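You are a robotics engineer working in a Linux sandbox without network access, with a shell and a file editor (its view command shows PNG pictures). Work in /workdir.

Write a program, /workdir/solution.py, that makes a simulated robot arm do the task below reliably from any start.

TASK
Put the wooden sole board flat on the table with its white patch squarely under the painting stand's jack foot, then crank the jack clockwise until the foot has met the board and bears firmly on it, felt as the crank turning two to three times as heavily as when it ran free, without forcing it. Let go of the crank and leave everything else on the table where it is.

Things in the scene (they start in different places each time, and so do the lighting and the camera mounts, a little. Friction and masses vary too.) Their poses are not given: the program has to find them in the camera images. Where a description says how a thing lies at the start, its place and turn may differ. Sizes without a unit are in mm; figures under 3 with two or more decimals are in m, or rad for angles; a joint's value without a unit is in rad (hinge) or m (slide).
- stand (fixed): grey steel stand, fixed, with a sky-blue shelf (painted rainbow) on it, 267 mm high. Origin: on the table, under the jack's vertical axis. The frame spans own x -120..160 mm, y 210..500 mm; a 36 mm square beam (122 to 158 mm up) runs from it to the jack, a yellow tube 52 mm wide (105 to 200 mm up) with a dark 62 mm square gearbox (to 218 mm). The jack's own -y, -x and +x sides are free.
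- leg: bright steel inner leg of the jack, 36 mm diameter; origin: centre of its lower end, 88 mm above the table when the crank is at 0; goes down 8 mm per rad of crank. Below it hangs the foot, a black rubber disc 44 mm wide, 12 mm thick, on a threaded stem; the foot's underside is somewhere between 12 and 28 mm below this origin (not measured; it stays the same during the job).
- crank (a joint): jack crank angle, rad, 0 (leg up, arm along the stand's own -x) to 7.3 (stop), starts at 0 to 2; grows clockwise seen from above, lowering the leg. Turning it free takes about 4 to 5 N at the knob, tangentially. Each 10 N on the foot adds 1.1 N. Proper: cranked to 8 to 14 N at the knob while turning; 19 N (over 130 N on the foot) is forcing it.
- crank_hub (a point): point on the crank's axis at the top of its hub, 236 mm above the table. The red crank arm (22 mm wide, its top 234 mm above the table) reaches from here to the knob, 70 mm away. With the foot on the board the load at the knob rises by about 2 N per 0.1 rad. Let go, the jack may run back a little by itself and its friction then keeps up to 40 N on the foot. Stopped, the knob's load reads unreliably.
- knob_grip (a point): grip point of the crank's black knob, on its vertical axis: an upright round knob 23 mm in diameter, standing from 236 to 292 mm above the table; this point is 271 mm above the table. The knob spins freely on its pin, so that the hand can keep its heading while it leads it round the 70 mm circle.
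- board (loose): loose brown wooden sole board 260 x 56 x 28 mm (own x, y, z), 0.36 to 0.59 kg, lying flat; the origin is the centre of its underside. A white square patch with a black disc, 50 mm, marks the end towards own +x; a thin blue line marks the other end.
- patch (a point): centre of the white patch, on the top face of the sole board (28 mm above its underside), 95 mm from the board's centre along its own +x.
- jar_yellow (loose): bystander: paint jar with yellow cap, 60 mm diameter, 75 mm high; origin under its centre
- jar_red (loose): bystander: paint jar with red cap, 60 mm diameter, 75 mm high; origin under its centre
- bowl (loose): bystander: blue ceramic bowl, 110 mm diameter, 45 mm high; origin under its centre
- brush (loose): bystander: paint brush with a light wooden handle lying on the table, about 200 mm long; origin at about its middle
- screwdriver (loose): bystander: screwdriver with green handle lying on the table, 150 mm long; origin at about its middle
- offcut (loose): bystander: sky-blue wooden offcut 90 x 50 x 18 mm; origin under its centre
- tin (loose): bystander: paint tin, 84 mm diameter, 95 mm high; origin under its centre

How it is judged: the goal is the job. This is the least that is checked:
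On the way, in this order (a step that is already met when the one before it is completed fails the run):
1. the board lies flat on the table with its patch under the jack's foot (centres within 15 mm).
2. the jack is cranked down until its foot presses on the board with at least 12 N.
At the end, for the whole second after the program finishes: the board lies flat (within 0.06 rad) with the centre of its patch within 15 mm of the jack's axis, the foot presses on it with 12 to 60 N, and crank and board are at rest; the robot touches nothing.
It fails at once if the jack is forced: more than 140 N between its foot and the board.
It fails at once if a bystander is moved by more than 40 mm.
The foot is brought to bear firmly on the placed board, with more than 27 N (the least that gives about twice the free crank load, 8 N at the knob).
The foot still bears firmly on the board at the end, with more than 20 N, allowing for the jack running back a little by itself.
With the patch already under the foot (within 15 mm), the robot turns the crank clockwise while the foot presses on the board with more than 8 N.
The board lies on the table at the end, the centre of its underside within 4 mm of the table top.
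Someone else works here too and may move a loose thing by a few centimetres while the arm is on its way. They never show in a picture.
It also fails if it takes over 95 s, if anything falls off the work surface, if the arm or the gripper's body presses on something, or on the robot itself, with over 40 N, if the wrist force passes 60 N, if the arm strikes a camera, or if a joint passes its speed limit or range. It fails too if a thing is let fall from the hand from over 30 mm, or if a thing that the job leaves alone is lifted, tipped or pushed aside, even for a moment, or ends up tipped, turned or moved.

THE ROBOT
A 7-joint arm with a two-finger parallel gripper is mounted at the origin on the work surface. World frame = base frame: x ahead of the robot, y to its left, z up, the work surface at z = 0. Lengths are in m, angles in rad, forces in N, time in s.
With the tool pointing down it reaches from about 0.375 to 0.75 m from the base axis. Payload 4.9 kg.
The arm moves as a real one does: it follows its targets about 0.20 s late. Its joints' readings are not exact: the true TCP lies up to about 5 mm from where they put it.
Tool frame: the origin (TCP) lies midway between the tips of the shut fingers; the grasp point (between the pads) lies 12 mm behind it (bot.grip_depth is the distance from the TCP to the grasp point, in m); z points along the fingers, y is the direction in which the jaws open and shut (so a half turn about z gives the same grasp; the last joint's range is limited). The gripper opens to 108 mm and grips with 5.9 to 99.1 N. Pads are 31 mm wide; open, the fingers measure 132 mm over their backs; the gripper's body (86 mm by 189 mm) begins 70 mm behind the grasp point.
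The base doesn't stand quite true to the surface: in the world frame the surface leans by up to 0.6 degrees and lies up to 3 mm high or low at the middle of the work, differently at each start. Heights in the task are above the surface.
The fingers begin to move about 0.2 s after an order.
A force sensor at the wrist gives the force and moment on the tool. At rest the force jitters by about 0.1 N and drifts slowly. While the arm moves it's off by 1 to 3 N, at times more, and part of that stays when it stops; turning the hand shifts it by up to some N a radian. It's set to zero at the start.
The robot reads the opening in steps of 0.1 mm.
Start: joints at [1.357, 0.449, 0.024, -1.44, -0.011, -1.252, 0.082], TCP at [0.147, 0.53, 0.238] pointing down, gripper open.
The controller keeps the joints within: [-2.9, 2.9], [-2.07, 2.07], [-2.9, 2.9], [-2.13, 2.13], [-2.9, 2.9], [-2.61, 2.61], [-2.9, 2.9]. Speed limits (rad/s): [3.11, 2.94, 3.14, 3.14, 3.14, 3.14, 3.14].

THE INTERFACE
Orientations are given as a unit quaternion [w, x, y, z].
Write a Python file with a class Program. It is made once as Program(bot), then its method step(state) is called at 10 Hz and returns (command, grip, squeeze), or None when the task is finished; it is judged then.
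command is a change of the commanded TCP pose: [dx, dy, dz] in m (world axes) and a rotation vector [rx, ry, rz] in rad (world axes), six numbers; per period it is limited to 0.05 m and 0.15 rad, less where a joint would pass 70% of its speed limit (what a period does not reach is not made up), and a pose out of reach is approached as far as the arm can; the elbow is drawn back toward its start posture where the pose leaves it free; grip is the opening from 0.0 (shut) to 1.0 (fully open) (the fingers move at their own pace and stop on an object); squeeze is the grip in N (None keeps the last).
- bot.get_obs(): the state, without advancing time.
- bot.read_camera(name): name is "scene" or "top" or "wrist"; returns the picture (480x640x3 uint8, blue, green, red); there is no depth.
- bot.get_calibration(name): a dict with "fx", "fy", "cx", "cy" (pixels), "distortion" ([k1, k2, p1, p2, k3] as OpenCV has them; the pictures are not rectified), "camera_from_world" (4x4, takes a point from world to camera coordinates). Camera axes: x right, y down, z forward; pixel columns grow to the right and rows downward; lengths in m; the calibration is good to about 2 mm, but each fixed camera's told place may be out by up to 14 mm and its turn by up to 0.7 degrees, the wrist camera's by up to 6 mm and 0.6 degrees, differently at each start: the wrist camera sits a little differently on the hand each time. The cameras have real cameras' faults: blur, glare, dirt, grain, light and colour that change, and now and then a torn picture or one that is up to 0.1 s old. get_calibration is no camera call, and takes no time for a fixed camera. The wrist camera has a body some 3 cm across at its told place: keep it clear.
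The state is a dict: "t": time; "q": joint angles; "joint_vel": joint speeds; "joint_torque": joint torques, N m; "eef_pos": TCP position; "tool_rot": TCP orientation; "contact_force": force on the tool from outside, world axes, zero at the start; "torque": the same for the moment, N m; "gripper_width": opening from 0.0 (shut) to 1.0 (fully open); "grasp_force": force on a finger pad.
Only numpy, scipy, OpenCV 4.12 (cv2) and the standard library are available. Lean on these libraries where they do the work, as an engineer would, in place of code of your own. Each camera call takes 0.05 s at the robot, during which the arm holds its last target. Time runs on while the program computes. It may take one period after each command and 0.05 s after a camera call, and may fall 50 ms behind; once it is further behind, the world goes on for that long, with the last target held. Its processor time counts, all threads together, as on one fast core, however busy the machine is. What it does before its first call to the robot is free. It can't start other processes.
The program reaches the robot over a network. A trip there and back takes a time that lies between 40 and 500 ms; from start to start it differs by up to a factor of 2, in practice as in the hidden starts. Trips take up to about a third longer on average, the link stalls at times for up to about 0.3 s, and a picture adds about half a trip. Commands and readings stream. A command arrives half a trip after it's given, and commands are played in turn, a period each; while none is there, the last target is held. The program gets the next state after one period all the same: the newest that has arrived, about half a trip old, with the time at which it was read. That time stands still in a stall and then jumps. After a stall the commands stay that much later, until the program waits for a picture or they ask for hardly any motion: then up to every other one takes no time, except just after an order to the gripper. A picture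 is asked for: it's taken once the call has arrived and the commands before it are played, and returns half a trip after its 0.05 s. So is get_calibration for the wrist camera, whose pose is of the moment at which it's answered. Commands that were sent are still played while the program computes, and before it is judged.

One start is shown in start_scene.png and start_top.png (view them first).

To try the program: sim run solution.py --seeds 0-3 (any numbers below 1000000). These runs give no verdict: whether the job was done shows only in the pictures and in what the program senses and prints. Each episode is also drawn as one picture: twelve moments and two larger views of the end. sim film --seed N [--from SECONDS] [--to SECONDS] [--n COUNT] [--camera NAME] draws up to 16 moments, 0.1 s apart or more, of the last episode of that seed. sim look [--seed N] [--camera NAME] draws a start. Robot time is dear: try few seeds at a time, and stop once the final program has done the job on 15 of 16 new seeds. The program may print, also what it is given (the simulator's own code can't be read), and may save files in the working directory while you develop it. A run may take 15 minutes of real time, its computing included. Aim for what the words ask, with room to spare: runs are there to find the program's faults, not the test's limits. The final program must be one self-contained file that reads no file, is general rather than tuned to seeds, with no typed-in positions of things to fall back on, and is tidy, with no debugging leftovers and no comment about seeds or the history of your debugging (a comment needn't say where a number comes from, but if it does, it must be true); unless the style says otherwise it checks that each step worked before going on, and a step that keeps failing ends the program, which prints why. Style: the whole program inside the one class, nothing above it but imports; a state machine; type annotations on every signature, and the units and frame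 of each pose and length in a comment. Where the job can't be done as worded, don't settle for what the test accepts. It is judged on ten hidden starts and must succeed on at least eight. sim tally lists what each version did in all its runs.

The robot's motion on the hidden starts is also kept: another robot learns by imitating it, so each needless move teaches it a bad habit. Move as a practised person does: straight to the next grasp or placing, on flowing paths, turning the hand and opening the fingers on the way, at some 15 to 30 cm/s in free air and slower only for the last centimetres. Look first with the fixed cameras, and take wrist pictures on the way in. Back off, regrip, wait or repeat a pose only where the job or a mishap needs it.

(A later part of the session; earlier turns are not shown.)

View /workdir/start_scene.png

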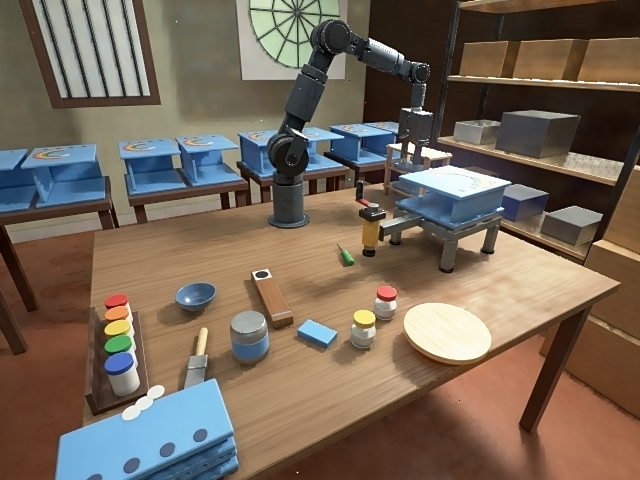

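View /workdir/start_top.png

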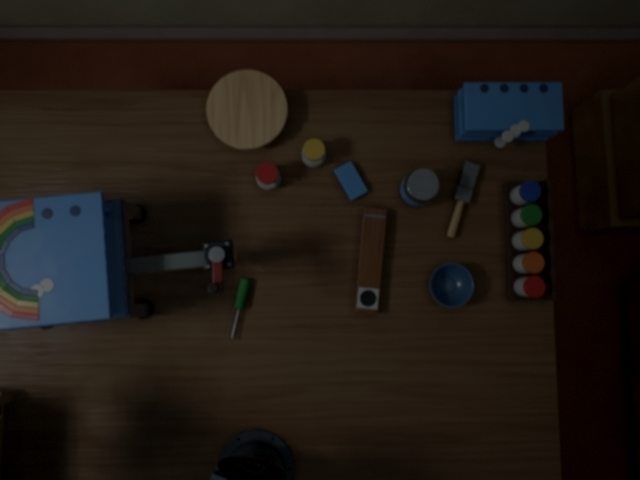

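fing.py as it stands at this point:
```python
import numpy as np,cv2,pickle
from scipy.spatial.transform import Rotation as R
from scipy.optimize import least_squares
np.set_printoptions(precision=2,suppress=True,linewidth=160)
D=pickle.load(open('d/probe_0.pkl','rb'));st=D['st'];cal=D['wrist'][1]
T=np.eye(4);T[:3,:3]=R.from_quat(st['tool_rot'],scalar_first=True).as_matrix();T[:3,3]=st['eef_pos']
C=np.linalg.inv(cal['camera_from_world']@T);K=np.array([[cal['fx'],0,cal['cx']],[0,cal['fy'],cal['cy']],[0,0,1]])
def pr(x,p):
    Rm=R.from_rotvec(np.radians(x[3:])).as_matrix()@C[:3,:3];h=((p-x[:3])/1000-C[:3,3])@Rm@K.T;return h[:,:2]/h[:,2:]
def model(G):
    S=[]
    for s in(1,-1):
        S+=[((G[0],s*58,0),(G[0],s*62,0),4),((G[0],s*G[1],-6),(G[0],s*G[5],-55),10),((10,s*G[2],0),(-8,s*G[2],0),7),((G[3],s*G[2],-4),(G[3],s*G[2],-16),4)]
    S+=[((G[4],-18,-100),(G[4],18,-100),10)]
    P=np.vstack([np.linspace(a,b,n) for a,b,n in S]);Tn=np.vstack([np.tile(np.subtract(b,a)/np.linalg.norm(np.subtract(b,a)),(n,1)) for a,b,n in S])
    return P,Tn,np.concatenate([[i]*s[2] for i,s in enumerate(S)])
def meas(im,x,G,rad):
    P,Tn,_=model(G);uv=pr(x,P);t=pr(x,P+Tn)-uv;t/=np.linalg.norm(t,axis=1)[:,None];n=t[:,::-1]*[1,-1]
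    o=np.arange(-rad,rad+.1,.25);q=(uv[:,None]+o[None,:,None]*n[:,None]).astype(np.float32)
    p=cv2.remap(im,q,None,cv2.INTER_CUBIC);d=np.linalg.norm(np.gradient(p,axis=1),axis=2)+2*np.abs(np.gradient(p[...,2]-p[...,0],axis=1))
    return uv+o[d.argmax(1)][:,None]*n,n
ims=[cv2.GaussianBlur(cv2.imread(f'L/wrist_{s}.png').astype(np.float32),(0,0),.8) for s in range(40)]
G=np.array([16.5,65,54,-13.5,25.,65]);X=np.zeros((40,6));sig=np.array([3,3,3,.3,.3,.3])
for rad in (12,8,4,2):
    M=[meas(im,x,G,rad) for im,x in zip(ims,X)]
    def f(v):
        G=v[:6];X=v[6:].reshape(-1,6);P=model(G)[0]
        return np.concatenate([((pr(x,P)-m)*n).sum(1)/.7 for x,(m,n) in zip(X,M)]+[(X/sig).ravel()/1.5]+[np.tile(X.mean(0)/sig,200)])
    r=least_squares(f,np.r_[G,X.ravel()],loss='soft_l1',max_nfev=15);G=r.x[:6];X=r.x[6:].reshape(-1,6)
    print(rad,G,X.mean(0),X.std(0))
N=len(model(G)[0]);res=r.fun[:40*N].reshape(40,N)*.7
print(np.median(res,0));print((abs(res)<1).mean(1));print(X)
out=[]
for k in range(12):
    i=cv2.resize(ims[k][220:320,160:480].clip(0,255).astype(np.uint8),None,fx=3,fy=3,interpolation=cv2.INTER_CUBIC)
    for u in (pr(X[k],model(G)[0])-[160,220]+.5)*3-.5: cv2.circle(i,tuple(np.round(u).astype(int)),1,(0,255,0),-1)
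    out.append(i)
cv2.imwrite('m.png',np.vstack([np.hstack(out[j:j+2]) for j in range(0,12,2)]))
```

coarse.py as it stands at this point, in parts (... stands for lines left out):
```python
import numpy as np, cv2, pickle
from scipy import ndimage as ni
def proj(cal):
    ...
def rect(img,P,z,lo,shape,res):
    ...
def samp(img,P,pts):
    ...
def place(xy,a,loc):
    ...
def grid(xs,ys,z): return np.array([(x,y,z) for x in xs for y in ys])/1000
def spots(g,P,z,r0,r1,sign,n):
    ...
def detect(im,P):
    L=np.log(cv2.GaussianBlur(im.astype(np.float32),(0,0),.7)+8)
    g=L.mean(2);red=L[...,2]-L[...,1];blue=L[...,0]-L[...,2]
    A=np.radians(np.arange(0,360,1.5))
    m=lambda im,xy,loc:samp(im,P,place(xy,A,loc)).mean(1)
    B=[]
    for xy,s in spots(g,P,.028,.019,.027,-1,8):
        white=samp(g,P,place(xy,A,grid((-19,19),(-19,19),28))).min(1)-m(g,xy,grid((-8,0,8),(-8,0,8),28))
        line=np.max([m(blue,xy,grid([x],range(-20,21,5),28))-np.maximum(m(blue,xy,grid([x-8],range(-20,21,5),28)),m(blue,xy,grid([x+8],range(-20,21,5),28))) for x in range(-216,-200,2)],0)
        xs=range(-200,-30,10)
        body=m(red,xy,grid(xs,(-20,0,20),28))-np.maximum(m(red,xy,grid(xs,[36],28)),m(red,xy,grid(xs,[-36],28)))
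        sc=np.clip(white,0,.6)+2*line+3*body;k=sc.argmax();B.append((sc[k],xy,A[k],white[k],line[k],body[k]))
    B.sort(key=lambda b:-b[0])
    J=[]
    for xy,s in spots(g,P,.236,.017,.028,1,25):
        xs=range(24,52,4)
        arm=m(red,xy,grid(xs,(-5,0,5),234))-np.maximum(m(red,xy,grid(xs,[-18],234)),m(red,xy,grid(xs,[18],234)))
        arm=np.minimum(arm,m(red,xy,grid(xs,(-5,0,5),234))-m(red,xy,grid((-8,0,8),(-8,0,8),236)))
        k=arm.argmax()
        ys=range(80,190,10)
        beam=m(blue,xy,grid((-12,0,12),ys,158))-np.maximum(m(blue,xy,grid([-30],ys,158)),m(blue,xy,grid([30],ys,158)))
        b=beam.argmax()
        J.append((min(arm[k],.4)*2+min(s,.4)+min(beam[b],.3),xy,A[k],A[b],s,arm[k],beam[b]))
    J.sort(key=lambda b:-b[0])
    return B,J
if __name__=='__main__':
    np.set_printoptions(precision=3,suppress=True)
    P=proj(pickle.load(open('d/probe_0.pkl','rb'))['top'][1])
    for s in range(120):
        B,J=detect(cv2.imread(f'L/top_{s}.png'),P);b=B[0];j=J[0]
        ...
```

```bash
cd /workdir; cat > solution.py <<'E'
from collections.abc import Callable, Generator, Sequence
from itertools import product
from typing import Any

import cv2
import numpy as np
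from scipy.optimize import least_squares
from scipy.spatial.transform import Rotation


class Program:
    """Puts the sole board's patch under the jack and cranks the foot down on it.

    A state machine: each state is a generator that yields one hand pose per
    period and returns the name of the next state.

    Lengths are in m, angles in rad, forces in N, in the world frame, unless a
    comment says otherwise.
      pose      [x, y, z, heading] of the TCP, tool down; heading is that of tool x
      waypoint  a pose, then the speed on the way to it (m/s) and its corner radius
      hand frame  origin at the TCP, x along the heading (camera side), z up
      jack      [x, y, table z, heading of the stand's own x, heading of the crank arm]
      board     [x, y of the patch, table z, heading from the patch to the blue line]
      post      an upright cylinder to keep clear of: [x, y, radius, low z, high z, group]
      view      (BGR picture as floats, 3x4 matrix from world points to pixels)
    """

    Array = np.ndarray
    View = tuple[np.ndarray, np.ndarray]
    State = Generator[np.ndarray, None, str]
    Motion = Generator[np.ndarray, None, bool]

    PERIOD = 0.1  # s
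    TRIES = 3  # failures of one kind that end the program

    # The things, m; heights are above the table.
    BOARD_WIDTH, BOARD_TOP, BOARD_HALF_LENGTH = 0.056, 0.028, 0.130
    PATCH_TO_CENTRE, PATCH_TO_LINE = 0.095, 0.207
    HUB_Z, KNOB_Z, KNOB_WIDTH, CRANK_RADIUS = 0.236, 0.271, 0.023, 0.070

    # The hand, m and N.
    FULL_OPENING, OPENING = 0.108, 0.076
    BOARD_SQUEEZE, KNOB_SQUEEZE = 80.0, 40.0
    REACH = (0.39, 0.74)  # TCP from the base axis

    # TCP heights above the table, m.
    JACK_LOOK_Z, BOARD_LOOK_Z = 0.335, 0.160
    GRASP_Z = 0.016  # shallow, so that the gripper's body stays above the tin
    CARRY_LIFT = 0.115  # the board's underside clears the tin
    SLIDE_LIFT = 0.008  # the board's top clears the lowest foot

    # Motion.
    FAST, SLOW = 0.28, 0.07  # m/s
    ACCELERATION = 0.6  # m/s^2
    METRIC = np.array([1.0, 1.0, 1.0, 0.22])  # m of path per m and per rad of heading
    BUMP = 18.0  # N: a change of force that stops a move

    # The crank, rad of crank angle and N at the knob.
    FIRST_CONTACT, LAST_CONTACT = 4.0, 6.0  # where the foot can meet the board
    LOAD_SLOPE = 20.0  # N/rad with the foot on the board
    LOAD_RATIO = 2.4  # final load over free load
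    LOAD_LIMIT = 15.0

    # Mixes of blue, green and red.
    BRIGHT = np.array([1.0, 1.0, 1.0]) / 3
    BLUE = np.array([1.0, 0.0, -1.0])
    RED = np.array([0.0, -1.0, 1.0])
    YELLOW = np.array([-1.0, 1.0, 0.0])

    # Rectified pictures: world x, y of the first cell (m), cells along x and y, cell size (m).
    MAP_ORIGIN, MAP_SHAPE, MAP_CELL = np.array([0.22, -0.56]), (320, 480), 0.002

    def __init__(self, bot: Any) -> None:
        self.bot = bot
        self.states: dict[str, Callable[[], Program.State]] = {
            "survey": self.survey,
            "look at jack": self.look_at_jack,
            "look at board": self.look_at_board,
            "reach for board": self.reach_for_board,
            "grip board": self.grip_board,
            "carry board": self.carry_board,
            "set board down": self.set_board_down,
            "grip knob": self.grip_knob,
            "crank": self.crank,
            "let go": self.let_go,
        }
        self.running = self.survey()
        self.failures: dict[str, int] = {}
        self.obs: dict[str, Any] = {}
        self.target = np.zeros(4)  # the commanded pose
        self.opening = self.FULL_OPENING  # commanded, m
        self.squeeze = self.BOARD_SQUEEZE  # commanded, N
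        self.wrist_calibration: dict[str, Any] = {}
        self.tool_from_camera = np.eye(4)  # the wrist camera's mount, m
        self.jack = np.zeros(5)
        self.board = np.zeros(4)
        self.bystanders = np.zeros((0, 6))  # posts, from the fixed camera
        self.near_jack = np.zeros((0, 6))  # posts, from the wrist camera
        self.near_board = np.zeros((0, 6))
        self.hold = 0.0  # m from the patch to the TCP, along the held board
        self.table_target_z = 0.0  # commanded TCP z at which the board was gripped
        self.rest_force = np.zeros(3)  # the sensor's reading with an empty hand

    def step(self, state: dict[str, Any]) -> tuple[Array, float, float] | None:
        if not self.obs:
            self.target = self.pose_of(state)
        self.obs = state
        while True:
            try:
                pose = next(self.running)
                break
            except StopIteration as finished:
                if finished.value == "end":
                    return None
                self.running = self.states[finished.value]()
        change = pose - self.target
        self.target = pose.copy()
        command = np.r_[change[:3], 0.0, 0.0, change[3]]
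        return command, self.opening / self.FULL_OPENING, self.squeeze

    def retry(self, reason: str, state: str) -> str:
        """The state to go on with after a failure, or the end if it keeps failing."""
        self.failures[reason] = self.failures.get(reason, 0) + 1
        if self.failures[reason] >= self.TRIES:
            return self.give_up(reason)
        print(f"Trying again: {reason}.")
        return state

    @staticmethod
    def give_up(reason: str) -> str:
        print(f"Giving up: {reason}.")
        return "end"

    # ------------------------------------------------------------------ states

    def survey(self) -> State:
        """Finds the jack, the board and the bystanders with the fixed cameras."""
        self.wrist_calibration = self.bot.get_calibration("wrist")
        self.tool_from_camera = np.linalg.inv(
            self.wrist_calibration["camera_from_world"] @ self.world_from_tool(self.obs))
        top = self.take_view("top")
        jack, board = self.find_jack(top), self.find_board(top)
        if jack is None or board is None:
            scene = self.take_view("scene")
            jack = self.find_jack(scene) if jack is None else jack
            board = self.find_board(scene) if board is None else board
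        if jack is None or board is None:
            yield from self.wait(2)
            return self.retry("the fixed cameras don't show both jack and board", "survey")
        self.jack, self.board = jack, board
        self.bystanders = np.vstack([self.find_round_things(top), self.find_blue_and_green(top)])
        return "look at jack"

    def look_at_jack(self) -> State:
        """Passes over the jack on the way to the board and measures it from close by."""
        heading = 0.75 * self.board[3] + 0.25 * self.target[3]
        stand_off = np.clip(np.linalg.norm(self.jack[:2]) - 0.44, 0.04, 0.13)
        towards_board = self.unit(self.board[:2] - self.jack[:2])
        spot = self.jack[:2] - stand_off * self.direction(heading) + 0.05 * towards_board
        look = np.r_[spot, self.JACK_LOOK_Z, heading]
        if not (yield from self.follow(self.plan_high_route(look))):
            return self.give_up("the hand met something on its way to the jack")
        self.calibrate_wrist(self.take_view("wrist"))
        view = self.take_view("wrist")
        jack = self.find_jack(view, self.jack)
        if jack is None:
            return self.retry("the wrist camera doesn't show the jack", "look at jack")
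        shift = jack[:2] - self.jack[:2]  # takes out the fixed camera's error
        self.board[:2] += shift
        self.bystanders[:, :2] += shift
        self.jack = jack
        self.near_jack = self.find_blue_and_green(view, self.HAND_ROW)
        return "look at board"

    def look_at_board(self) -> State:
        """Comes down towards the board and measures where it lies now."""
        self.opening = self.OPENING
        if not (yield from self.follow(self.plan_board_look())):
            return self.give_up("the hand met something on its way to the board")
        view = self.take_view("wrist")
        board = self.find_board(view, self.board)
        if board is None:
            rough = self.find_board(view, self.board, refine=False)
            self.board = self.board if rough is None else rough
            return self.retry("the wrist camera doesn't show the whole board", "look at board")
        self.board = board
        self.near_board = self.find_blue_and_green(view, self.HAND_ROW)
        return "reach for board"

    def reach_for_board(self) -> State:
        route, self.opening = self.plan_grasp()
        if not (yield from self.follow(route)):
            yield from self.rise(0.04)
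            return self.retry("the fingers met something beside the board", "look at board")
        self.rest_force = np.array(self.obs["contact_force"])
        self.table_target_z = self.target[2]
        return "grip board"

    def grip_board(self) -> State:
        """Shuts the fingers, and reads from the blue line where they hold the board."""
        self.squeeze = self.BOARD_SQUEEZE
        held = yield from self.shut_on(self.BOARD_WIDTH)
        hold = self.measure_hold() if held else None
        if hold is None or not 0.08 < hold < 0.14:
            yield from self.open_to(self.OPENING)
            yield from self.rise(0.04)
            return self.retry("the board isn't held near its middle", "look at board")
        self.hold = hold
        off_centre = np.linalg.norm(self.patch_in_hand() - self.jack[:2])
        return "carry board" if off_centre > 0.03 else "set board down"

    def carry_board(self) -> State:
        """Lifts the board over the bystanders and slides its patch in under the foot."""
        route = self.plan_carry()
        if not (yield from self.follow(route, tolerance=0.002)):
            yield from self.follow(np.array([self.waypoint(self.target), route[-2]]), np.inf)
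            yield from self.lower_to_table()
            yield from self.open_to(self.OPENING)
            self.board[[0, 1, 3]] = np.r_[self.patch_in_hand(), self.target[3]]
            yield from self.rise(0.04)
            return self.retry("the board met something on its way to the jack", "look at board")
        if not self.holds(self.BOARD_WIDTH):
            return self.give_up("the board slipped out of the hand")
        return "set board down"

    def set_board_down(self) -> State:
        """Lowers the board until the table bears it, lets go and checks where it lies."""
        error = self.jack[:2] - self.patch_in_hand()
        if np.linalg.norm(error) > 0.004:
            centred = np.r_[self.target[:2] + error, self.table_target_z + 0.004, self.target[3]]
            yield from self.follow(np.array([self.waypoint(self.target),
                                             self.waypoint(centred, self.SLOW)]), tolerance=0.002)
        if not (yield from self.lower_to_table()):
            return self.give_up("the board doesn't come down on the table")
        yield from self.open_to(self.OPENING)
        hold = self.measure_hold()
        self.hold = self.hold if hold is None else hold
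        if np.linalg.norm(self.patch_in_hand() - self.jack[:2]) > 0.006:
            self.table_target_z = self.target[2]
            return self.retry("the patch isn't squarely under the foot", "grip board")
        return "grip knob"

    def grip_knob(self) -> State:
        self.squeeze = self.KNOB_SQUEEZE
        if (yield from self.follow(self.plan_knob_approach(), tolerance=0.002)):
            self.rest_force = np.array(self.obs["contact_force"])
            if (yield from self.shut_on(self.KNOB_WIDTH)):
                return "crank"
        yield from self.open_to(self.OPENING)
        yield from self.rise(self.JACK_LOOK_Z - self.target[2])
        jack = self.find_jack(self.take_view("wrist"), self.jack)
        self.jack = self.jack if jack is None else jack
        return self.retry("the knob isn't between the fingers", "grip knob")

    def crank(self) -> State:
        """Leads the knob round clockwise until it turns LOAD_RATIO times as heavily."""
        arm = self.target[:2] - self.jack[:2]
        start = np.arctan2(arm[1], arm[0])  # heading of the crank arm
        first = self.crank_angle(self.jack)
        centre = self.target[:3] - np.r_[self.CRANK_RADIUS * self.direction(start), 0.0]
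        commanded, turned, speed, stop = first, first, 0.0, self.LAST_CONTACT + 0.7
        angles: list[float] = []  # measured crank angles, with the load at each
        loads: list[float] = []
        while commanded < stop:
            outward = self.unit(self.obs["eef_pos"][:2] - centre[:2])
            turned += self.wrap(start - (turned - first) - np.arctan2(outward[1], outward[0]))
            force = self.obs["contact_force"] - self.rest_force
            load = force[1] * outward[0] - force[0] * outward[1]
            angles.append(turned)
            loads.append(load)
            # The circle gives way to radial and vertical force, m per N and period.
            centre += 5e-5 * np.r_[force[:2] @ outward * outward, force[2]]
            if load > self.LOAD_LIMIT or not self.holds(self.KNOB_WIDTH):
                break
            if turned > 3.9:
                free = np.median([f for a, f in zip(angles, loads) if turned - 1.0 < a < turned - 0.15])
                if load - free > 3.0:
                    stop = min(stop, turned + (self.LOAD_RATIO * free - load) / self.LOAD_SLOPE)
            wanted = 1.4 if commanded < self.FIRST_CONTACT - 0.6 else 0.4  # rad/s
            speed += np.clip(wanted - speed, -0.25, 0.3)
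            commanded = min(commanded + speed * self.PERIOD, max(stop, commanded))
            knob = centre[:2] + self.CRANK_RADIUS * self.direction(start - (commanded - first))
            yield np.r_[knob, centre[2], self.target[3]]
        yield from self.wait(6)
        return "let go"

    def let_go(self) -> State:
        yield from self.open_to(self.OPENING)
        yield from self.rise(0.06)
        return "end"

    # ------------------------------------------------------------------ motion

    def follow(self, route: Array, bump: float = BUMP, tolerance: float = 0.004) -> Motion:
        """Follows waypoints until the hand is within tolerance (m) of the last one.

        False if the force changed by over bump (N); the hand then stays where it was.
        """
        before = np.array(self.obs["contact_force"])
        poses = list(self.timed(route))
        for pose in poses + 20 * poses[-1:]:
            if np.linalg.norm(self.obs["contact_force"] - before) > bump:
                yield self.pose_of(self.obs)
                yield from self.wait(4)
                return False
            if self.lag() < tolerance and np.allclose(self.target, poses[-1]):
                return True
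            yield pose
        # Part of a command was out of reach and is lost.
        self.target = self.pose_of(self.obs)
        return True

    def rise(self, height: float) -> Motion:
        above = self.target + [0.0, 0.0, height, 0.0]
        route = np.array([self.waypoint(self.target), self.waypoint(above)])
        return (yield from self.follow(route, np.inf, 0.01))

    def wait(self, periods: int) -> Generator[Array, None, None]:
        for _ in range(periods):
            yield self.target

    def lower_to_table(self) -> Motion:
        """Creeps down until the table takes the held board's weight."""
        hanging = self.obs["contact_force"][2]
        while self.target[2] > self.table_target_z - 0.012:
            yield self.target - [0.0, 0.0, 0.0008, 0.0]
            if self.obs["contact_force"][2] - hanging > 3.0:
                yield np.r_[self.target[:2], self.obs["eef_pos"][2] - 0.0005, self.target[3]]
                return True
        return False

    def shut_on(self, width: float) -> Motion:
        """Shuts the fingers; True once they grip a thing of this width (m)."""
        self.opening = 0.0
        for _ in range(25):
            yield self.target
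            if self.holds(width) and self.obs["grasp_force"] > 0.5 * self.squeeze:
                return True
        return False

    def open_to(self, opening: float) -> Generator[Array, None, None]:
        """Opens the fingers (m) and waits until they are well clear of what they held."""
        clear = min(self.gap() + 0.010, opening - 0.002)
        self.opening = opening
        for _ in range(20):
            yield self.target
            if self.gap() > clear:
                return

    def gap(self) -> float:
        return self.obs["gripper_width"] * self.FULL_OPENING

    def holds(self, width: float) -> bool:
        return abs(self.gap() - width) < 0.005

    def lag(self) -> float:
        """How far the hand is behind its target, m."""
        error = self.target - self.pose_of(self.obs)
        error[3] = self.wrap(error[3])
        return float(np.linalg.norm(error * self.METRIC))

    def patch_in_hand(self) -> Array:
        """World x, y of the patch of the board between the fingers."""
        pose = self.pose_of(self.obs)
        return pose[:2] - self.hold * self.direction(pose[3])

    def waypoint(self, pose: Array, speed: float = FAST, corner: float = 0.0) -> Array:
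        return np.r_[pose, speed, corner]

    def rounded(self, route: Array, spacing: float) -> tuple[Array, float]:
        """Evenly spaced [pose, speed] rows along a route with rounded corners, and its length."""
        legs = np.linalg.norm(np.diff(route[:, :4], axis=0) * self.METRIC, axis=1) + 1e-9
        u = np.linspace(0.0, 1.0, 25)[:, None]
        rows = [np.r_[route[0, :4], route[1, 4]]]
        for i in range(1, len(route) - 1):
            here = route[i, :4]
            enter = here + (route[i - 1, :4] - here) * min(route[i, 5] / legs[i - 1], 0.5)
            leave = here + (route[i + 1, :4] - here) * min(route[i, 5] / legs[i], 0.5)
            curve = (1 - u) ** 2 * enter + 2 * u * (1 - u) * here + u ** 2 * leave
            rows.append(np.c_[curve, (1 - u) * route[i, 4] + u * route[i + 1, 4]])
        line = np.vstack(rows + [route[-1, :5]])
        along = np.r_[0.0, np.linalg.norm(np.diff(line[:, :4], axis=0) * self.METRIC, axis=1).cumsum()]
        marks = np.linspace(0.0, along[-1], int(along[-1] / spacing) + 3)
        return np.column_stack([np.interp(marks, along, column) for column in line.T]), along[-1]

    def timed(self, route: Array) -> Array:
        """One pose per period along a route, within the speeds and the acceleration."""
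        line, length = self.rounded(route, 0.003)
        if length < 1e-4:
            return route[-1:, :4]
        ds = length / (len(line) - 1)
        bend = np.linalg.norm(np.diff(line[:, :4], 2, axis=0) * self.METRIC, axis=1) / ds ** 2
        square = np.r_[0.0, np.minimum(line[1:-1, 4] ** 2, self.ACCELERATION / (bend + 1e-6)), 0.0]
        gain = 2 * self.ACCELERATION * ds * np.arange(len(line))
        square = np.minimum.accumulate(square - gain) + gain
        square = np.minimum.accumulate((square + gain)[::-1])[::-1] - gain
        speed = np.sqrt(np.maximum(square, 0.0))
        times = np.r_[0.0, np.cumsum(2 * ds / (speed[1:] + speed[:-1]))]
        ticks = np.linspace(0.0, times[-1], int(np.ceil(times[-1] / self.PERIOD)) + 1)[1:]
        return np.column_stack([np.interp(ticks, times, column) for column in line[:, :4].T])

    # ---------------------------------------------------------------- planning

    def plan_high_route(self, goal: Array) -> Array:
        """Up past the stand's shelf and across to a pose, round the arm's own base."""
        routes = []
        for lead, bulge in product((0.0, 0.08, 0.16, 0.3), (0.0, 0.04, 0.08)):
            top = self.target + lead * (goal - self.target)
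            top[2] = goal[2]
            middle = (top + goal) / 2
            middle[:2] += bulge * self.unit(middle[:2])
            routes.append(np.array([self.waypoint(self.target), self.waypoint(top, corner=0.1),
                                    self.waypoint(middle, corner=0.3), self.waypoint(goal)]))
        return self.cheapest(routes, self.hand_boxes(self.opening), self.stand_posts(), 0.04)

    def plan_board_look(self) -> Array:
        """Past the jack and down to where the wrist camera sees the whole board."""
        spot = self.board[:2] + 0.058 * self.direction(self.board[3])
        away = self.unit(spot - self.jack[:2])
        routes = []
        for aside, level in product((0.0, 0.03, 0.06), (0.0, 0.3, 0.6, 1.0)):
            goal = np.r_[spot + aside * away, self.BOARD_LOOK_Z, self.board[3]]
            corner = self.target + max(level, 0.01) * (goal - self.target)
            corner[2] = max(self.target[2], goal[2])
            routes.append(np.array([self.waypoint(self.target), self.waypoint(corner, corner=0.12),
                                    self.waypoint(goal)]))
        return self.cheapest(routes, self.hand_boxes(self.FULL_OPENING), self.stand_posts(), 0.03)

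    def plan_grasp(self) -> tuple[Array, float]:
        """The route to the grasp with the most room, and the opening (m) to come with.

        Close to the jack the hand stands off to one side and the fingers draw the board to it.
        """
        along, across = self.direction(self.board[3]), self.direction(self.board[3] + np.pi / 2)
        stand = self.stand_posts()
        things = np.vstack([self.bystanders, self.near_board])
        options = []
        for hold, aside in product((0.092, 0.100, 0.110, 0.120), (0.0, -0.016, 0.016)):
            opening = self.OPENING + 2 * abs(aside)
            grasp = np.r_[self.board[:2] + hold * along + aside * across,
                          self.board[2] + self.GRASP_Z, self.board[3]]
            route = np.array([self.waypoint(self.target),
                              self.waypoint(grasp + [0.0, 0.0, 0.060, 0.0], corner=0.03),
                              self.waypoint(grasp + [0.0, 0.0, 0.020, 0.0], 0.15),
                              self.waypoint(grasp, self.SLOW)])
            hand = self.hand_boxes(opening)
            cost = (self.cost(route, hand, stand, 0.02) + self.cost(route, hand, things, 0.012)
                    + abs(hold - 0.110) + 10 * abs(aside))
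            if aside:
                cost += self.crowding(grasp[None], self.board_box(hold), things, 0.005)
            options.append((cost, route, opening))
        return options[int(np.argmin([option[0] for option in options]))][1:]

    def plan_carry(self) -> Array:
        """Chooses how the board is to lie, the side it slides in from, and the way there."""
        boxes = np.vstack([self.hand_boxes(self.BOARD_WIDTH), self.board_box(self.hold)])
        posts = np.vstack([self.stand_posts(), self.bystanders, self.near_jack])
        nearby = posts[np.linalg.norm(posts[:, :2] - self.jack[:2], axis=1) < 0.38]
        low, high = self.table_target_z + self.SLIDE_LIFT, self.table_target_z + self.CARRY_LIFT

        options = []
        for turn in np.radians(np.arange(-180, 1, 5)):  # from the stand's own x
            heading = self.jack[3] + turn
            placed = np.r_[self.jack[:2] + self.hold * self.direction(heading), low, heading]
            far_end = self.jack[:2] + 0.25 * self.direction(heading)
            cost = self.crowding(placed[None], boxes, nearby, 0.02)
            cost += 5 * max(np.linalg.norm(far_end) - self.REACH[1], 0.0)
            options.append((cost + 0.1 * abs(turn + np.pi / 2), placed))
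        options.sort(key=self.first_of)

        entries = []
        for (cost, placed), side in product(options[:14], np.radians([-70, -35, 0, 35, 70])):
            entry = placed + np.r_[0.085 * self.direction(placed[3] + side), 0.0, 0.0]
            above = np.r_[entry[:2], high, entry[3]]
            route = np.array([self.waypoint(pose) for pose in (above, entry, placed)])
            way_there = np.linalg.norm((above - self.target) * self.METRIC)
            entries.append((cost + self.cost(route, boxes, nearby, 0.02) + way_there, entry, placed))
        _, entry, placed = min(entries, key=self.first_of)

        routes = []
        for lead, bulge in product((0.0, 0.15, 0.3), (0.0, 0.04, 0.08, 0.14)):
            lifted = self.target + lead * (entry - self.target)
            above = entry + lead * (self.target - entry)
            lifted[2] = above[2] = high
            middle = (lifted + above) / 2
            for pose, share in ((lifted, 0.5), (middle, 1.0)):
                pose[:2] += share * bulge * self.unit(pose[:2] - self.jack[:2])
            routes.append(np.array([
                self.waypoint(self.target),
                self.waypoint(self.target + [0.0, 0.0, 0.04, 0.0], corner=0.02),
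                self.waypoint(lifted, corner=0.04), self.waypoint(middle, corner=0.2),
                self.waypoint(above, corner=0.04), self.waypoint(entry, 0.2, 0.02),
                self.waypoint(placed, 0.09)]))
        return self.cheapest(routes, boxes, posts, 0.02)

    def plan_knob_approach(self) -> Array:
        """Off the board, up beside the jack and in to the knob, keeping the hand's heading."""
        knob = self.jack[:2] + self.CRANK_RADIUS * self.direction(self.jack[4])
        grip = np.r_[knob, self.jack[2] + self.KNOB_Z - self.bot.grip_depth, self.target[3]]
        back = self.direction(self.target[3])
        routes = []
        for retreat, over, short in product((0.0, 0.025), (0.02, 0.065), (0.0, 0.04)):
            clear = self.target + [0.0, 0.0, 0.04, 0.0]
            top = np.r_[self.target[:2] + retreat * back, grip[2] + over, grip[3]]
            before = grip + np.r_[short * back, over, 0.0]
            rising = [self.waypoint(clear, corner=0.02), self.waypoint(top, corner=0.05)]
            routes.append(np.array([self.waypoint(self.target)]
                                   + (rising if self.target[2] < grip[2] else [])
                                   + [self.waypoint(before, corner=0.03), self.waypoint(grip, 0.1)]))
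        return self.cheapest(routes, self.hand_boxes(self.OPENING), self.stand_posts(), 0.022)

    def cheapest(self, routes: list[Array], boxes: Array, posts: Array, margin: float) -> Array:
        return routes[int(np.argmin([self.cost(route, boxes, posts, margin) for route in routes]))]

    def cost(self, route: Array, boxes: Array, posts: Array, margin: float) -> float:
        """A route's length, plus penalties (m) for passing close and for leaving the reach."""
        line, length = self.rounded(route, 0.015)
        radius = np.linalg.norm(line[:, :2], axis=1)
        outside = max(self.REACH[0] - radius.min(), radius.max() - self.REACH[1], 0.0)
        return length + 10 * outside + self.crowding(line[:, :4], boxes, posts, margin)

    @staticmethod
    def crowding(poses: Array, boxes: Array, posts: Array, margin: float) -> float:
        """Penalty (m) for each group of posts that the boxes come closer to than margin (m)."""
        dx, dy = posts[:, 0] - poses[:, :1], posts[:, 1] - poses[:, 1:2]
        cos, sin = np.cos(poses[:, 3:4]), np.sin(poses[:, 3:4])
        near, post = np.nonzero(dx * dx + dy * dy < 0.25 ** 2)
        x, y = (cos * dx + sin * dy)[near, post], (cos * dy - sin * dx)[near, post]
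        low, high = posts[post, 3] - poses[near, 2], posts[post, 4] - poses[near, 2]
        shortfall = np.zeros(int(posts[:, 5].max(initial=0)) + 1)
        for x0, x1, y0, y1, z0, z1 in boxes:
            out_x, out_y = np.maximum(x0 - x, x - x1), np.maximum(y0 - y, y - y1)
            beside = (np.hypot(np.maximum(out_x, 0), np.maximum(out_y, 0))
                      + np.minimum(np.maximum(out_x, out_y), 0) - posts[post, 2])
            room = np.maximum(beside, np.maximum(low - z1, z0 - high))
            np.maximum.at(shortfall, posts[post, 5].astype(int), margin - room)
        return float(0.5 * np.sum((shortfall / margin) ** 2))

    @staticmethod
    def hand_boxes(opening: float) -> Array:
        """Fingers, body, wrist and camera as [x0, x1, y0, y1, z0, z1] in the hand frame, m."""
        pad, back = opening / 2, opening / 2 + 0.012
        return np.array([[-0.016, 0.016, pad, back, 0.0, 0.082],
                         [-0.016, 0.016, -back, -pad, 0.0, 0.082],
                         [-0.043, 0.043, -0.095, 0.095, 0.082, 0.205],
                         [-0.035, 0.035, -0.035, 0.035, 0.205, 0.400],
                         [0.040, 0.098, -0.020, 0.020, 0.170, 0.210]])

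    def board_box(self, hold: float) -> Array:
        """The board as a box in the hand frame, held hold (m) from its patch."""
        centre, half = self.PATCH_TO_CENTRE - hold, self.BOARD_WIDTH / 2
        return np.array([[centre - self.BOARD_HALF_LENGTH, centre + self.BOARD_HALF_LENGTH,
                          -half, half, -self.GRASP_Z, self.BOARD_TOP - self.GRASP_Z]])

    def stand_posts(self) -> Array:
        """The stand, jack and crank as posts; the tables are in mm, in their own frames."""
        foot = 60 - 8 * self.crank_angle(self.jack)
        stand = [(0, 0, 22, foot, 105, 0), (0, 0, 26, 105, 200, 1), (0, 0, 31, 200, 222, 2)]
        stand += [(x, y, 8, 200, 222, 2) for x, y in product((-23, 23), repeat=2)]
        stand += [(0, y, 20, 110, 158, 3) for y in range(40, 220, 20)]
        stand += [(x, y, 30, 0, 267, 4) for x in range(-100, 141, 30) for y in (230, 480)]
        stand += [(x, y, 30, 0, 267, 4) for x in (-100, 140) for y in range(260, 480, 30)]
        crank = [(x, 0, 14, 222, 236, 5) for x in range(0, 71, 14)] + [(70, 0, 12, 236, 292, 6)]
        parts = []
        for table, heading in ((stand, self.jack[3]), (crank, self.jack[4])):
            posts = np.array(table, float) / [1000, 1000, 1000, 1000, 1000, 1]
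            posts[:, :2] = self.placed(posts[:, :3], np.r_[self.jack[:2], 0.0], heading)[:, :2]
            parts.append(posts)
        return np.vstack(parts)

    def crank_angle(self, jack: Array) -> float:
        """The crank's angle before it is turned: clockwise from the stand's own -x."""
        return 1.0 + self.wrap(jack[3] + np.pi - jack[4] - 1.0)

    # ------------------------------------------------------------------ vision

    HAND_ROW = 228  # wrist pictures show the hand from this row down

    def take_view(self, name: str) -> View:
        picture = self.bot.read_camera(name)
        if name == "wrist":
            calibration = self.wrist_calibration
            camera_from_world = np.linalg.inv(
                self.world_from_tool(self.bot.get_obs()) @ self.tool_from_camera)
        else:
            calibration = self.bot.get_calibration(name)
            camera_from_world = calibration["camera_from_world"]
        lens = self.lens(calibration)
        if np.any(calibration["distortion"]):
            picture = cv2.undistort(picture, lens, np.asarray(calibration["distortion"]))
        return cv2.GaussianBlur(picture.astype(np.float32), (0, 0), 0.7), lens @ camera_from_world[:3]

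    def calibrate_wrist(self, view: View) -> None:
        """Corrects the wrist camera's mount from the outline of the fully open hand."""
        sides = [((15.1, 66.6, -55), (15.1, 64.9, -6), 10), ((15.1, 62, 0), (15.1, 58, 0), 4),
                 ((10, 54.8, 0), (-8, 54.8, 0), 7), ((-15.1, 54.8, -4), (-15.1, 54.8, -16), 4)]
        mirror = np.array([1, -1, 1])
        sides += [(mirror * b, mirror * a, count) for a, b, count in sides]
        sides += [((25.9, 18, -100), (25.9, -18, -100), 10)]  # all in mm, tool frame
        edges = np.vstack([self.line_edge(a, b, count, self.BLUE) for a, b, count in sides])
        lens, told = self.lens(self.wrist_calibration), self.tool_from_camera

        def mount(error: np.ndarray) -> np.ndarray:
            result = told.copy()
            result[:3, :3] = Rotation.from_rotvec(error[3:]).as_matrix() @ told[:3, :3]
            result[:3, 3] += error[:3]
            return result

        def pixels(error: np.ndarray, points: np.ndarray) -> np.ndarray:
            return self.project(lens @ np.linalg.inv(mount(error))[:3], points)

        spread = np.repeat([0.003, 0.005], 3)  # m and rad
        fits = [self.fit_edges(view[0], edges, pixels, np.zeros(6), spread, (10, 4, 2),
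                               np.r_[x, np.zeros(5)]) for x in (-0.004, 0.0, 0.004)]
        share, error = max(fits, key=self.first_of)
        if share > 0.7 and np.all(np.abs(error) < 3 * spread):
            self.tool_from_camera = mount(error)

    def find_jack(self, view: View, guess: Array | None = None) -> Array | None:
        """A pale hub on a dark gearbox with a red arm and a grey beam; near a guess if given."""
        turns = np.radians(np.arange(0, 360, 3))
        hub = self.grid((-8, 0, 8), (-8, 0, 8), 236)  # mm, in the crank's and the stand's frames
        arm, arm_sides = self.grid(range(23, 48, 4), (-5, 0, 5), 234), self.grid(range(23, 48, 4), (-18, 18), 234)
        gearbox = np.vstack([self.grid((-25, 25), (-10, 0, 10), 218), self.grid((-10, 0, 10), (-25, 25), 218)])
        beam, beam_sides = self.grid((-11, 0, 11), range(70, 190, 12), 158), self.grid((-30, 30), range(70, 190, 12), 158)
        best, jack = 0.0, None
        for spot in self.find_discs(view, self.HUB_Z, 0.017, 0.027, self.BRIGHT, 30, guess)[:, :2]:
            is_arm = self.contrast(view, spot, turns, arm, np.vstack([arm_sides, hub]), self.RED)
            is_stand = (self.contrast(view, spot, turns, beam, beam_sides, self.BLUE)
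                        + self.contrast(view, spot, turns, hub, gearbox, self.BRIGHT))
            crank_heading = turns[is_arm.argmax()]
            possible = np.abs(self.wrap(turns + np.pi - crank_heading - 1.0)) < 1.3
            stand = np.argmax(is_stand * possible)
            score = is_arm.max() * is_stand[stand] / 2
            if score > best:
                best, jack = score, np.r_[spot, 0.0, self.wrap(turns[stand]), crank_heading]
        self.score = best
        if best < 0.5:
            return None
        return jack if guess is None else self.fit_jack(view, jack)

    def fit_jack(self, view: View, rough: Array) -> Array | None:
        """Lays the outlines of hub, gearbox, bolts, beam, arm and knob (mm, own frames) on a view."""
        stand = np.vstack(
            [self.ring_edge((0, 0, 236), 17, 32, self.BRIGHT), self.box_edge(0, 31, 31, 216, 6, self.BLUE),
             self.line_edge((18, 60, 158), (18, 180, 158), 8, self.BLUE),
             self.line_edge((-18, 180, 158), (-18, 60, 158), 8, self.BLUE)]
            + [self.ring_edge((x, y, 222), 4, 6, self.BRIGHT) for x, y in product((-23, 23), repeat=2)])
        crank = np.vstack([self.line_edge((22, -11, 232), (50, -11, 232), 8, self.RED),
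                           self.line_edge((50, 11, 232), (22, 11, 232), 8, self.RED),
                           self.ring_edge((70, 0, 291), 11.5, 16, -self.BRIGHT)])

        def pixels(jack: np.ndarray, points: np.ndarray) -> np.ndarray:
            return self.project(view[1], np.vstack([self.placed(points[:len(stand)], jack[:3], jack[3]),
                                                    self.placed(points[len(stand):], jack[:3], jack[4])]))

        spread = np.array([0.01, 0.01, 0.002, 0.1, 0.1])
        share, jack = self.fit_edges(view[0], np.vstack([stand, crank]), pixels, rough, spread, (5, 3, 2))
        self.share = share
        return jack if share > 0.5 else None

    def find_board(self, view: View, guess: Array | None = None, refine: bool = True) -> Array | None:
        """A black disc on a white square, with a blue line at the board's other end."""
        turns = np.radians(np.arange(0, 360, 1.5))
        disc = self.grid((-9, 0, 9), (-9, 0, 9), 28)  # mm from the patch, x towards the line
        white = self.grid((-20, 20), (-20, 20), 28)
        wood = self.grid((35, 50, 80, 120), (-18, 0, 18), 28)
        across = range(-20, 21, 8)
        best, board = 0.0, None
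        for spot in self.find_discs(view, self.BOARD_TOP, 0.020, 0.027, -self.BRIGHT, 8, guess)[:, :2]:
            is_patch = (self.contrast(view, spot, turns, white, disc, self.BRIGHT)
                        + self.contrast(view, spot, turns, white, wood, self.BLUE + self.BRIGHT))
            is_line = np.max([self.contrast(view, spot, turns, self.grid([x], across, 28),
                                            self.grid((x - 9, x + 9), across, 28), self.BLUE)
                              for x in range(201, 214, 3)], axis=0)
            score = (is_patch + is_line) / 3
            if score.max() > best:
                best, board = score.max(), np.r_[spot, 0.0, self.wrap(turns[score.argmax()])]
        self.score = best
        if best < (0.7 if refine else 0.5):
            return None
        return self.fit_board(view, board) if refine and guess is not None else board

    def fit_board(self, view: View, rough: Array) -> Array | None:
        """Lays the outlines of disc, square and line (mm from the patch) on a view."""
        line = 1000 * self.PATCH_TO_LINE
        edges = np.vstack([self.ring_edge((0, 0, 28), 20.5, 24, -self.BRIGHT),
                           self.box_edge(0, 26, 26, 28, 5, self.BLUE + self.BRIGHT),
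                           self.box_edge(line, 2.5, 26, 28, 8, self.BLUE)])

        def pixels(board: np.ndarray, points: np.ndarray) -> np.ndarray:
            return self.project(view[1], self.placed(points, board[:3], board[3]))

        spread = np.array([0.01, 0.01, 0.006, 0.1])
        share, board = self.fit_edges(view[0], edges, pixels, rough, spread, (7, 3, 2))
        self.share = share
        return board if share > 0.7 else None

    def measure_hold(self) -> float | None:
        """How far (m) the TCP is from the patch, by the blue line ahead of the fingers."""
        ahead = np.arange(45.0, 145.0, 0.5)  # mm, hand frame
        strip = self.grid(ahead, range(-18, 19, 3), 1000 * (self.BOARD_TOP - self.GRASP_Z))
        for _ in range(self.TRIES):
            view = self.take_view("wrist")
            pose = self.pose_of(self.bot.get_obs())
            colours = self.sample(view, self.placed(strip, pose[:3], pose[3]))
            blue = np.median((colours @ self.BLUE).reshape(len(ahead), -1), axis=1)
            blue = np.convolve(blue, np.ones(7) / 7, "same")
            ridge = blue[16:-16] - np.maximum(blue[:-32], blue[32:])
            if ridge.max() > 10.0:
                crest = np.abs(np.arange(len(ridge)) - ridge.argmax()) <= 8
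                line = np.average(ahead[16:-16], weights=crest * np.maximum(ridge - ridge.max() / 2, 0))
                return self.PATCH_TO_LINE - line / 1000
        return None

    def find_round_things(self, view: View) -> Array:
        """Posts for the jars and the tin, found by their caps and its lid."""
        posts = []
        kinds = ((self.RED, 0.026, 0.030, 0.075), (self.YELLOW, 0.026, 0.030, 0.075),
                 (self.BLUE, 0.042, 0.042, 0.095))  # colour, top's radius, radius, height
        for colour, top, radius, height in kinds:
            discs = self.find_discs(view, height, top, top + 0.012, colour, 12)
            discs = discs[self.on_open_table(view, np.c_[discs[:, :2], np.full(len(discs), height)])]
            for x, y, strength in discs[:3]:
                if strength > 0.5 * discs[0, 2]:
                    posts.append((x, y, radius, 0.0, height, 10 + len(posts)))
        return np.array(posts).reshape(-1, 6)

    def find_blue_and_green(self, view: View, last_row: int = 480) -> Array:
        """Posts round all that is blue or green: offcut, bowl, tin band and screwdriver."""
        level = 0.014  # m: the height at which outlines are taken
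        blue, green, red = cv2.split(cv2.blur(self.rectify(view, level), (3, 3)))
        cold = np.maximum(blue, green)
        mask = cv2.morphologyEx((cold - red > 0.1 * cold + 5).astype(np.uint8),
                                cv2.MORPH_OPEN, np.ones((5, 5), np.uint8))
        posts = [np.zeros((0, 6))]
        for outline in cv2.findContours(mask, cv2.RETR_EXTERNAL, cv2.CHAIN_APPROX_NONE)[0]:
            column, row = outline[:, 0].T
            points = self.MAP_ORIGIN + self.MAP_CELL * np.c_[row, column]
            is_green = np.mean(green[row, column] > 1.1 * np.maximum(blue, red)[row, column]) > 0.5
            points = np.c_[points[::4], np.full(len(points[::4]), level)]
            points = points[self.on_open_table(view, points)
                            & (self.project(view[1], points)[:, 1] < last_row)]
            if is_green and len(points) > 10:
                points = np.vstack([points, self.find_shaft(view, points)])
            kind = [0.003, 0.0, 0.028 if is_green else 0.045, 20 + len(posts)]
            posts.append(np.c_[points[:, :2], np.tile(kind, (len(points), 1))])
        return np.vstack(posts)

    def find_shaft(self, view: View, handle: Array) -> Array:
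        """World points along the screwdriver's steel shaft, from its handle's outline."""
        centre = handle[:, :2].mean(axis=0)
        axis = np.linalg.svd(handle[:, :2] - centre)[2][0]
        turns = np.arctan2(axis[1], axis[0]) + np.add.outer([0, np.pi], np.linspace(-0.15, 0.15, 11)).ravel()
        along = range(50, 111, 6)  # mm from the handle's middle
        shaft = self.grid(along, [0], 10)
        steel = self.contrast(view, centre, turns, shaft, self.grid(along, (-10, 10), 10), self.BLUE)
        return self.placed(shaft, np.r_[centre, 0.0], turns[steel.argmax()])

    def on_open_table(self, view: View, points: Array) -> Array:
        """Which world points are seen in the picture, and are neither stand nor board."""
        free = np.ones(view[0].shape[:2], np.uint8)
        posts = self.stand_posts()
        for group in np.unique(posts[:, 5]):
            corners = [(x + dx * radius, y + dy * radius, z)
                       for x, y, radius, low, high, _ in posts[posts[:, 5] == group]
                       for dx, dy, z in product((-1.1, 1.1), (-1.1, 1.1), (low, high))]
            outline = cv2.convexHull(self.project(view[1], np.array(corners)).astype(np.int32))
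            cv2.fillConvexPoly(free, outline, 0)
        board = self.placed(self.grid((-35, 225), (-28, 28), 28), self.board[:3], self.board[3])
        cv2.fillConvexPoly(free, cv2.convexHull(self.project(view[1], board).astype(np.int32)), 0)
        column, row = self.project(view[1], points).round().astype(int).T
        inside = (column >= 0) & (column < free.shape[1]) & (row >= 0) & (row < free.shape[0])
        return inside & (free[row * inside, column * inside] > 0)

    def find_discs(self, view: View, height: float, radius: float, rim: float, colour: Array,
                   count: int, near: Array | None = None) -> Array:
        """[x, y, strength] of the discs at a height that have more of a colour than their rim."""
        flat = self.rectify(view, height) @ colour.astype(np.float32)
        reach = int(rim / self.MAP_CELL) + 1
        distance = np.hypot(*np.mgrid[-reach:reach + 1, -reach:reach + 1]) * self.MAP_CELL
        inner, outer = distance < radius - 0.001, (distance > radius + 0.001) & (distance < rim)
        strength = cv2.filter2D(flat, -1, inner / inner.sum() - outer / outer.sum())
        row, column = np.nonzero(strength == cv2.dilate(strength, np.ones((2 * reach + 1,) * 2)))
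        discs = np.c_[self.MAP_ORIGIN + self.MAP_CELL * np.c_[row, column], strength[row, column]]
        if near is not None:
            discs = discs[np.linalg.norm(discs[:, :2] - near[:2], axis=1) < 0.1]
        return discs[np.argsort(-discs[:, 2])[:count]]

    def contrast(self, view: View, spot: Array, turns: Array, inner: Array, outer: Array,
                 colour: Array) -> Array:
        """For each turn about a spot, how cleanly (-1 to 1) inner points have more of a colour."""
        points = self.placed(np.vstack([inner, outer]), np.r_[spot, 0.0], turns[:, None])
        values = self.sample(view, points) @ colour
        a, b = values[:, :len(inner)], values[:, len(inner):]
        step = a.mean(axis=1) - b.mean(axis=1)
        return step / np.sqrt(step ** 2 + 2 * a.var(axis=1) + 2 * b.var(axis=1) + 25.0)

    def fit_edges(self, picture: Array, edges: Array, pixels: Callable[[Array, Array], Array],
                  prior: Array, spread: Array, reaches: Sequence[int],
                  start: Array | None = None) -> tuple[float, Array]:
        """Fits parameters so that edges lie on a picture's, searching reaches (pixels) each way.

        An edge is [point, tangent, colour], with more of the colour on the tangent's left.
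        Returns the share of edges that fit, and the parameters.
        """
        points, tangents, colours = np.hsplit(edges, 3)
        values = prior if start is None else start

        def misses(trial: np.ndarray) -> np.ndarray:
            return np.sum((pixels(trial, points) - found) * normal, axis=1)

        def residuals(trial: np.ndarray) -> np.ndarray:
            miss = misses(trial) / 0.8
            return np.r_[np.sign(miss) * np.sqrt(np.log1p(miss ** 2)), (trial - prior) / spread]

        for reach in reaches:
            at = pixels(values, points)
            normal = self.unit(pixels(values, points + 0.001 * tangents) - at)[:, ::-1] * [-1, 1]
            offsets = np.arange(-reach, reach + 0.1, 0.25)
            probes = at[:, None] + offsets[:, None] * normal[:, None]
            profile = cv2.remap(picture, probes.astype(np.float32), None, cv2.INTER_CUBIC)
            slope = np.gradient(profile, axis=1) * 4
            strength = 0.3 * np.linalg.norm(slope, axis=2) - np.einsum("nkc,nc->nk", slope, colours)
            found = at + offsets[strength.argmax(axis=1), None] * normal
            values = least_squares(residuals, values, x_scale=spread, method="lm", max_nfev=60).x
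        return float(np.mean((np.abs(misses(values)) < 1.2) & (strength.max(axis=1) > 2.0))), values

    def line_edge(self, a: Sequence[float], b: Sequence[float], count: int, colour: Array) -> Array:
        """Edges (m) from a to b (mm)."""
        tangent = self.unit(np.subtract(b, a))
        return np.c_[np.linspace(a, b, count) / 1000, np.tile(np.r_[tangent, colour], (count, 1))]

    def box_edge(self, x: float, half_x: float, half_y: float, z: float, count: int, colour: Array) -> Array:
        """Edges (m) round a level rectangle centred on x (all mm), short of its corners."""
        corners = np.array([(x + half_x * i, half_y * j, z) for i, j in ((1, -1), (1, 1), (-1, 1), (-1, -1))])
        return np.vstack([self.line_edge(a + 0.2 * (b - a), b + 0.2 * (a - b), count, colour)
                          for a, b in zip(corners, np.roll(corners, -1, axis=0))])

    @staticmethod
    def ring_edge(centre: Sequence[float], radius: float, count: int, colour: Array) -> Array:
        """Edges (m) round a level circle (mm)."""
        angle = np.linspace(0.0, 2 * np.pi, count, endpoint=False)
        cos, sin, zero = np.cos(angle), np.sin(angle), np.zeros(count)
        return np.c_[(centre + radius * np.c_[cos, sin, zero]) / 1000, -sin, cos, zero,
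                     np.tile(colour, (count, 1))]

    def rectify(self, view: View, height: float) -> Array:
        """The level plane at a height, with rows along world x and columns along world y."""
        cell, (x, y) = self.MAP_CELL, self.MAP_ORIGIN
        world_from_cell = np.array([[0, cell, x], [cell, 0, y], [0, 0, height], [0, 0, 1]])
        return cv2.warpPerspective(view[0], view[1] @ world_from_cell, self.MAP_SHAPE[::-1],
                                   flags=cv2.INTER_LINEAR | cv2.WARP_INVERSE_MAP,
                                   borderMode=cv2.BORDER_REPLICATE)

    def sample(self, view: View, points: Array) -> Array:
        """The colours seen at world points."""
        at = self.project(view[1], points).astype(np.float32).reshape(-1, points.shape[-2], 2)
        colours = cv2.remap(view[0], at, None, cv2.INTER_LINEAR, borderMode=cv2.BORDER_REPLICATE)
        return colours.reshape(points.shape)

    # ---------------------------------------------------------------- geometry

    @staticmethod
    def lens(calibration: dict[str, Any]) -> Array:
        return np.array([[calibration["fx"], 0.0, calibration["cx"]],
                         [0.0, calibration["fy"], calibration["cy"]], [0.0, 0.0, 1.0]])

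    @staticmethod
    def project(camera: Array, points: Array) -> Array:
        rays = points @ camera[:, :3].T + camera[:, 3]
        return rays[..., :2] / np.maximum(rays[..., 2:], 0.01)

    @staticmethod
    def world_from_tool(obs: dict[str, Any]) -> Array:
        matrix = np.eye(4)
        matrix[:3, :3] = Rotation.from_quat(obs["tool_rot"], scalar_first=True).as_matrix()
        matrix[:3, 3] = obs["eef_pos"]
        return matrix

    def pose_of(self, obs: dict[str, Any]) -> Array:
        """The measured pose, its heading within half a turn of the commanded one."""
        matrix = self.world_from_tool(obs)
        turn = self.wrap(np.arctan2(matrix[1, 0], matrix[0, 0]) - self.target[3])
        return np.r_[matrix[:3, 3], self.target[3] + turn]

    @staticmethod
    def grid(xs: Sequence[float], ys: Sequence[float], z: float) -> Array:
        """Points (m) from coordinates in mm."""
        return np.array([(x, y, z) for x in xs for y in ys]) / 1000

    @staticmethod
    def placed(points: Array, origin: Array, heading: float | Array) -> Array:
        """World points from those of a frame with this origin and heading."""
        cos, sin = np.cos(heading), np.sin(heading)
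        x, y, z = points.T
        return np.stack(np.broadcast_arrays(cos * x - sin * y, sin * x + cos * y, z), axis=-1) + origin

    @staticmethod
    def direction(heading: float) -> Array:
        return np.array([np.cos(heading), np.sin(heading)])

    @staticmethod
    def unit(vector: Array) -> Array:
        return vector / (np.linalg.norm(vector, axis=-1, keepdims=True) + 1e-12)

    @staticmethod
    def wrap(angle: float | Array) -> float | Array:
        return (angle + np.pi) % (2 * np.pi) - np.pi

    @staticmethod
    def first_of(option: tuple[Any, ...]) -> float:
        return option[0]
E
cat > t1.py <<'E'
import pickle,numpy as np,cv2,time,sys
from solution import Program
np.set_printoptions(precision=3,suppress=True,linewidth=170)
D=pickle.load(open('d/probe_0.pkl','rb'))
class Bot: grip_depth=.0115
def view(p,im,cal): return cv2.GaussianBlur(im.astype(np.float32),(0,0),.7),p.lens(cal)@cal['camera_from_world'][:3]
def draw(p,v,im):
    for x,y,r,lo,hi,g in np.vstack([p.bystanders]):
        a=np.linspace(0,6.28,16);q=p.project(v[1],np.c_[x+r*np.cos(a),y+r*np.sin(a),0*a+(.014 if r<.01 else 0)])
        cv2.polylines(im,[q.round().astype(np.int32)],True,(255,0,255),1)
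def poly(p,v,im,pose,box,col):
    x0,x1,y0,y1=box[:4]
    q=p.project(v[1],p.placed(np.array([[x0,y0,0],[x1,y0,0],[x1,y1,0],[x0,y1,0]]),np.r_[pose[:2],0.014],pose[3]))
    cv2.polylines(im,[q.round().astype(np.int32)],True,col,1)
def room(p,route,boxes,posts):
    if not len(posts): return 99
    line=p.rounded(route,.004)[0][:,:4]
    for m in range(1,31):
        if p.crowding(line,boxes,posts,m/1000)>0: return m-1
    return 30
if __name__=='__main__':
  out=[]
  for s in range(120):
    p=Program(Bot());im=cv2.imread(f'L/top_{s}.png');v=view(p,im,D['top'][1]);t=time.process_time()
    j=p.find_jack(v);sj=p.score;b=p.find_board(v);sb=p.score
    if j is None or b is None: print(s,'FAIL',sj,sb);out.append(im[90:390,110:530]);continue
    p.jack,p.board=j,b;p.bystanders=np.vstack([p.find_round_things(v),p.find_blue_and_green(v)]);t1=time.process_time()-t
    p.target=np.r_[j[:2]-[.09,.05],.335,.3];r0=p.plan_board_look();p.target=r0[-1,:4];t=time.process_time()
    r1,op=p.plan_grasp();p.target=r1[-1,:4];p.hold=(p.target[:2]-b[:2])@p.direction(b[3]);p.table_target_z=p.target[2];t2=time.process_time()-t;t=time.process_time()
    r2=p.plan_carry();t3=time.process_time()-t;p.target=r2[-1,:4]-[0,0,.008,0];r3=p.plan_knob_approach()
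    S=p.stand_posts();bx=np.vstack([p.hand_boxes(.056),p.board_box(p.hold)]);hb=p.hand_boxes(op)
    rr=np.linalg.norm(p.rounded(r2,.01)[0][:,:2],axis=1)
    print(s,'%.2f %.2f'%(sj,sb),j[:2],'cr %.1f'%p.crank_angle(j),'hold %.0f op %.0f turn %.0f'%(p.hold*1e3,op*1e3,np.degrees(r2[-1,3]-j[3])),'room look',room(p,r0,hb,S),'grasp',room(p,r1,hb,S),room(p,r1,hb,p.bystanders),'carry',room(p,r2,bx,S[1:]),room(p,r2[:-1],bx,S[:1]),room(p,r2[1:],bx,p.bystanders),'knob',room(p,r3,hb,S),'r %.2f %.2f'%(rr.min(),rr.max()),'T',len(p.timed(r2)),'cpu %.2f %.2f %.2f'%(t1,t2,t3))
    draw(p,v,im);poly(p,v,im,r2[-1],p.board_box(p.hold)[0],(0,255,0));poly(p,v,im,r2[-2],p.board_box(p.hold)[0],(0,255,255))
    for f in hb[:2]: poly(p,v,im,r1[-1],f,(255,255,0))
    out.append(cv2.putText(im[90:390,110:530].copy(),str(s),(5,290),0,.8,(0,0,0),2))
  for k in range(5): cv2.imwrite(f'm{k}.png',np.vstack([np.hstack(out[24*k+j:24*k+j+4]) for j in range(0,24,4)]))
E
OMP_NUM_THREADS=1 python3 t1.py
```

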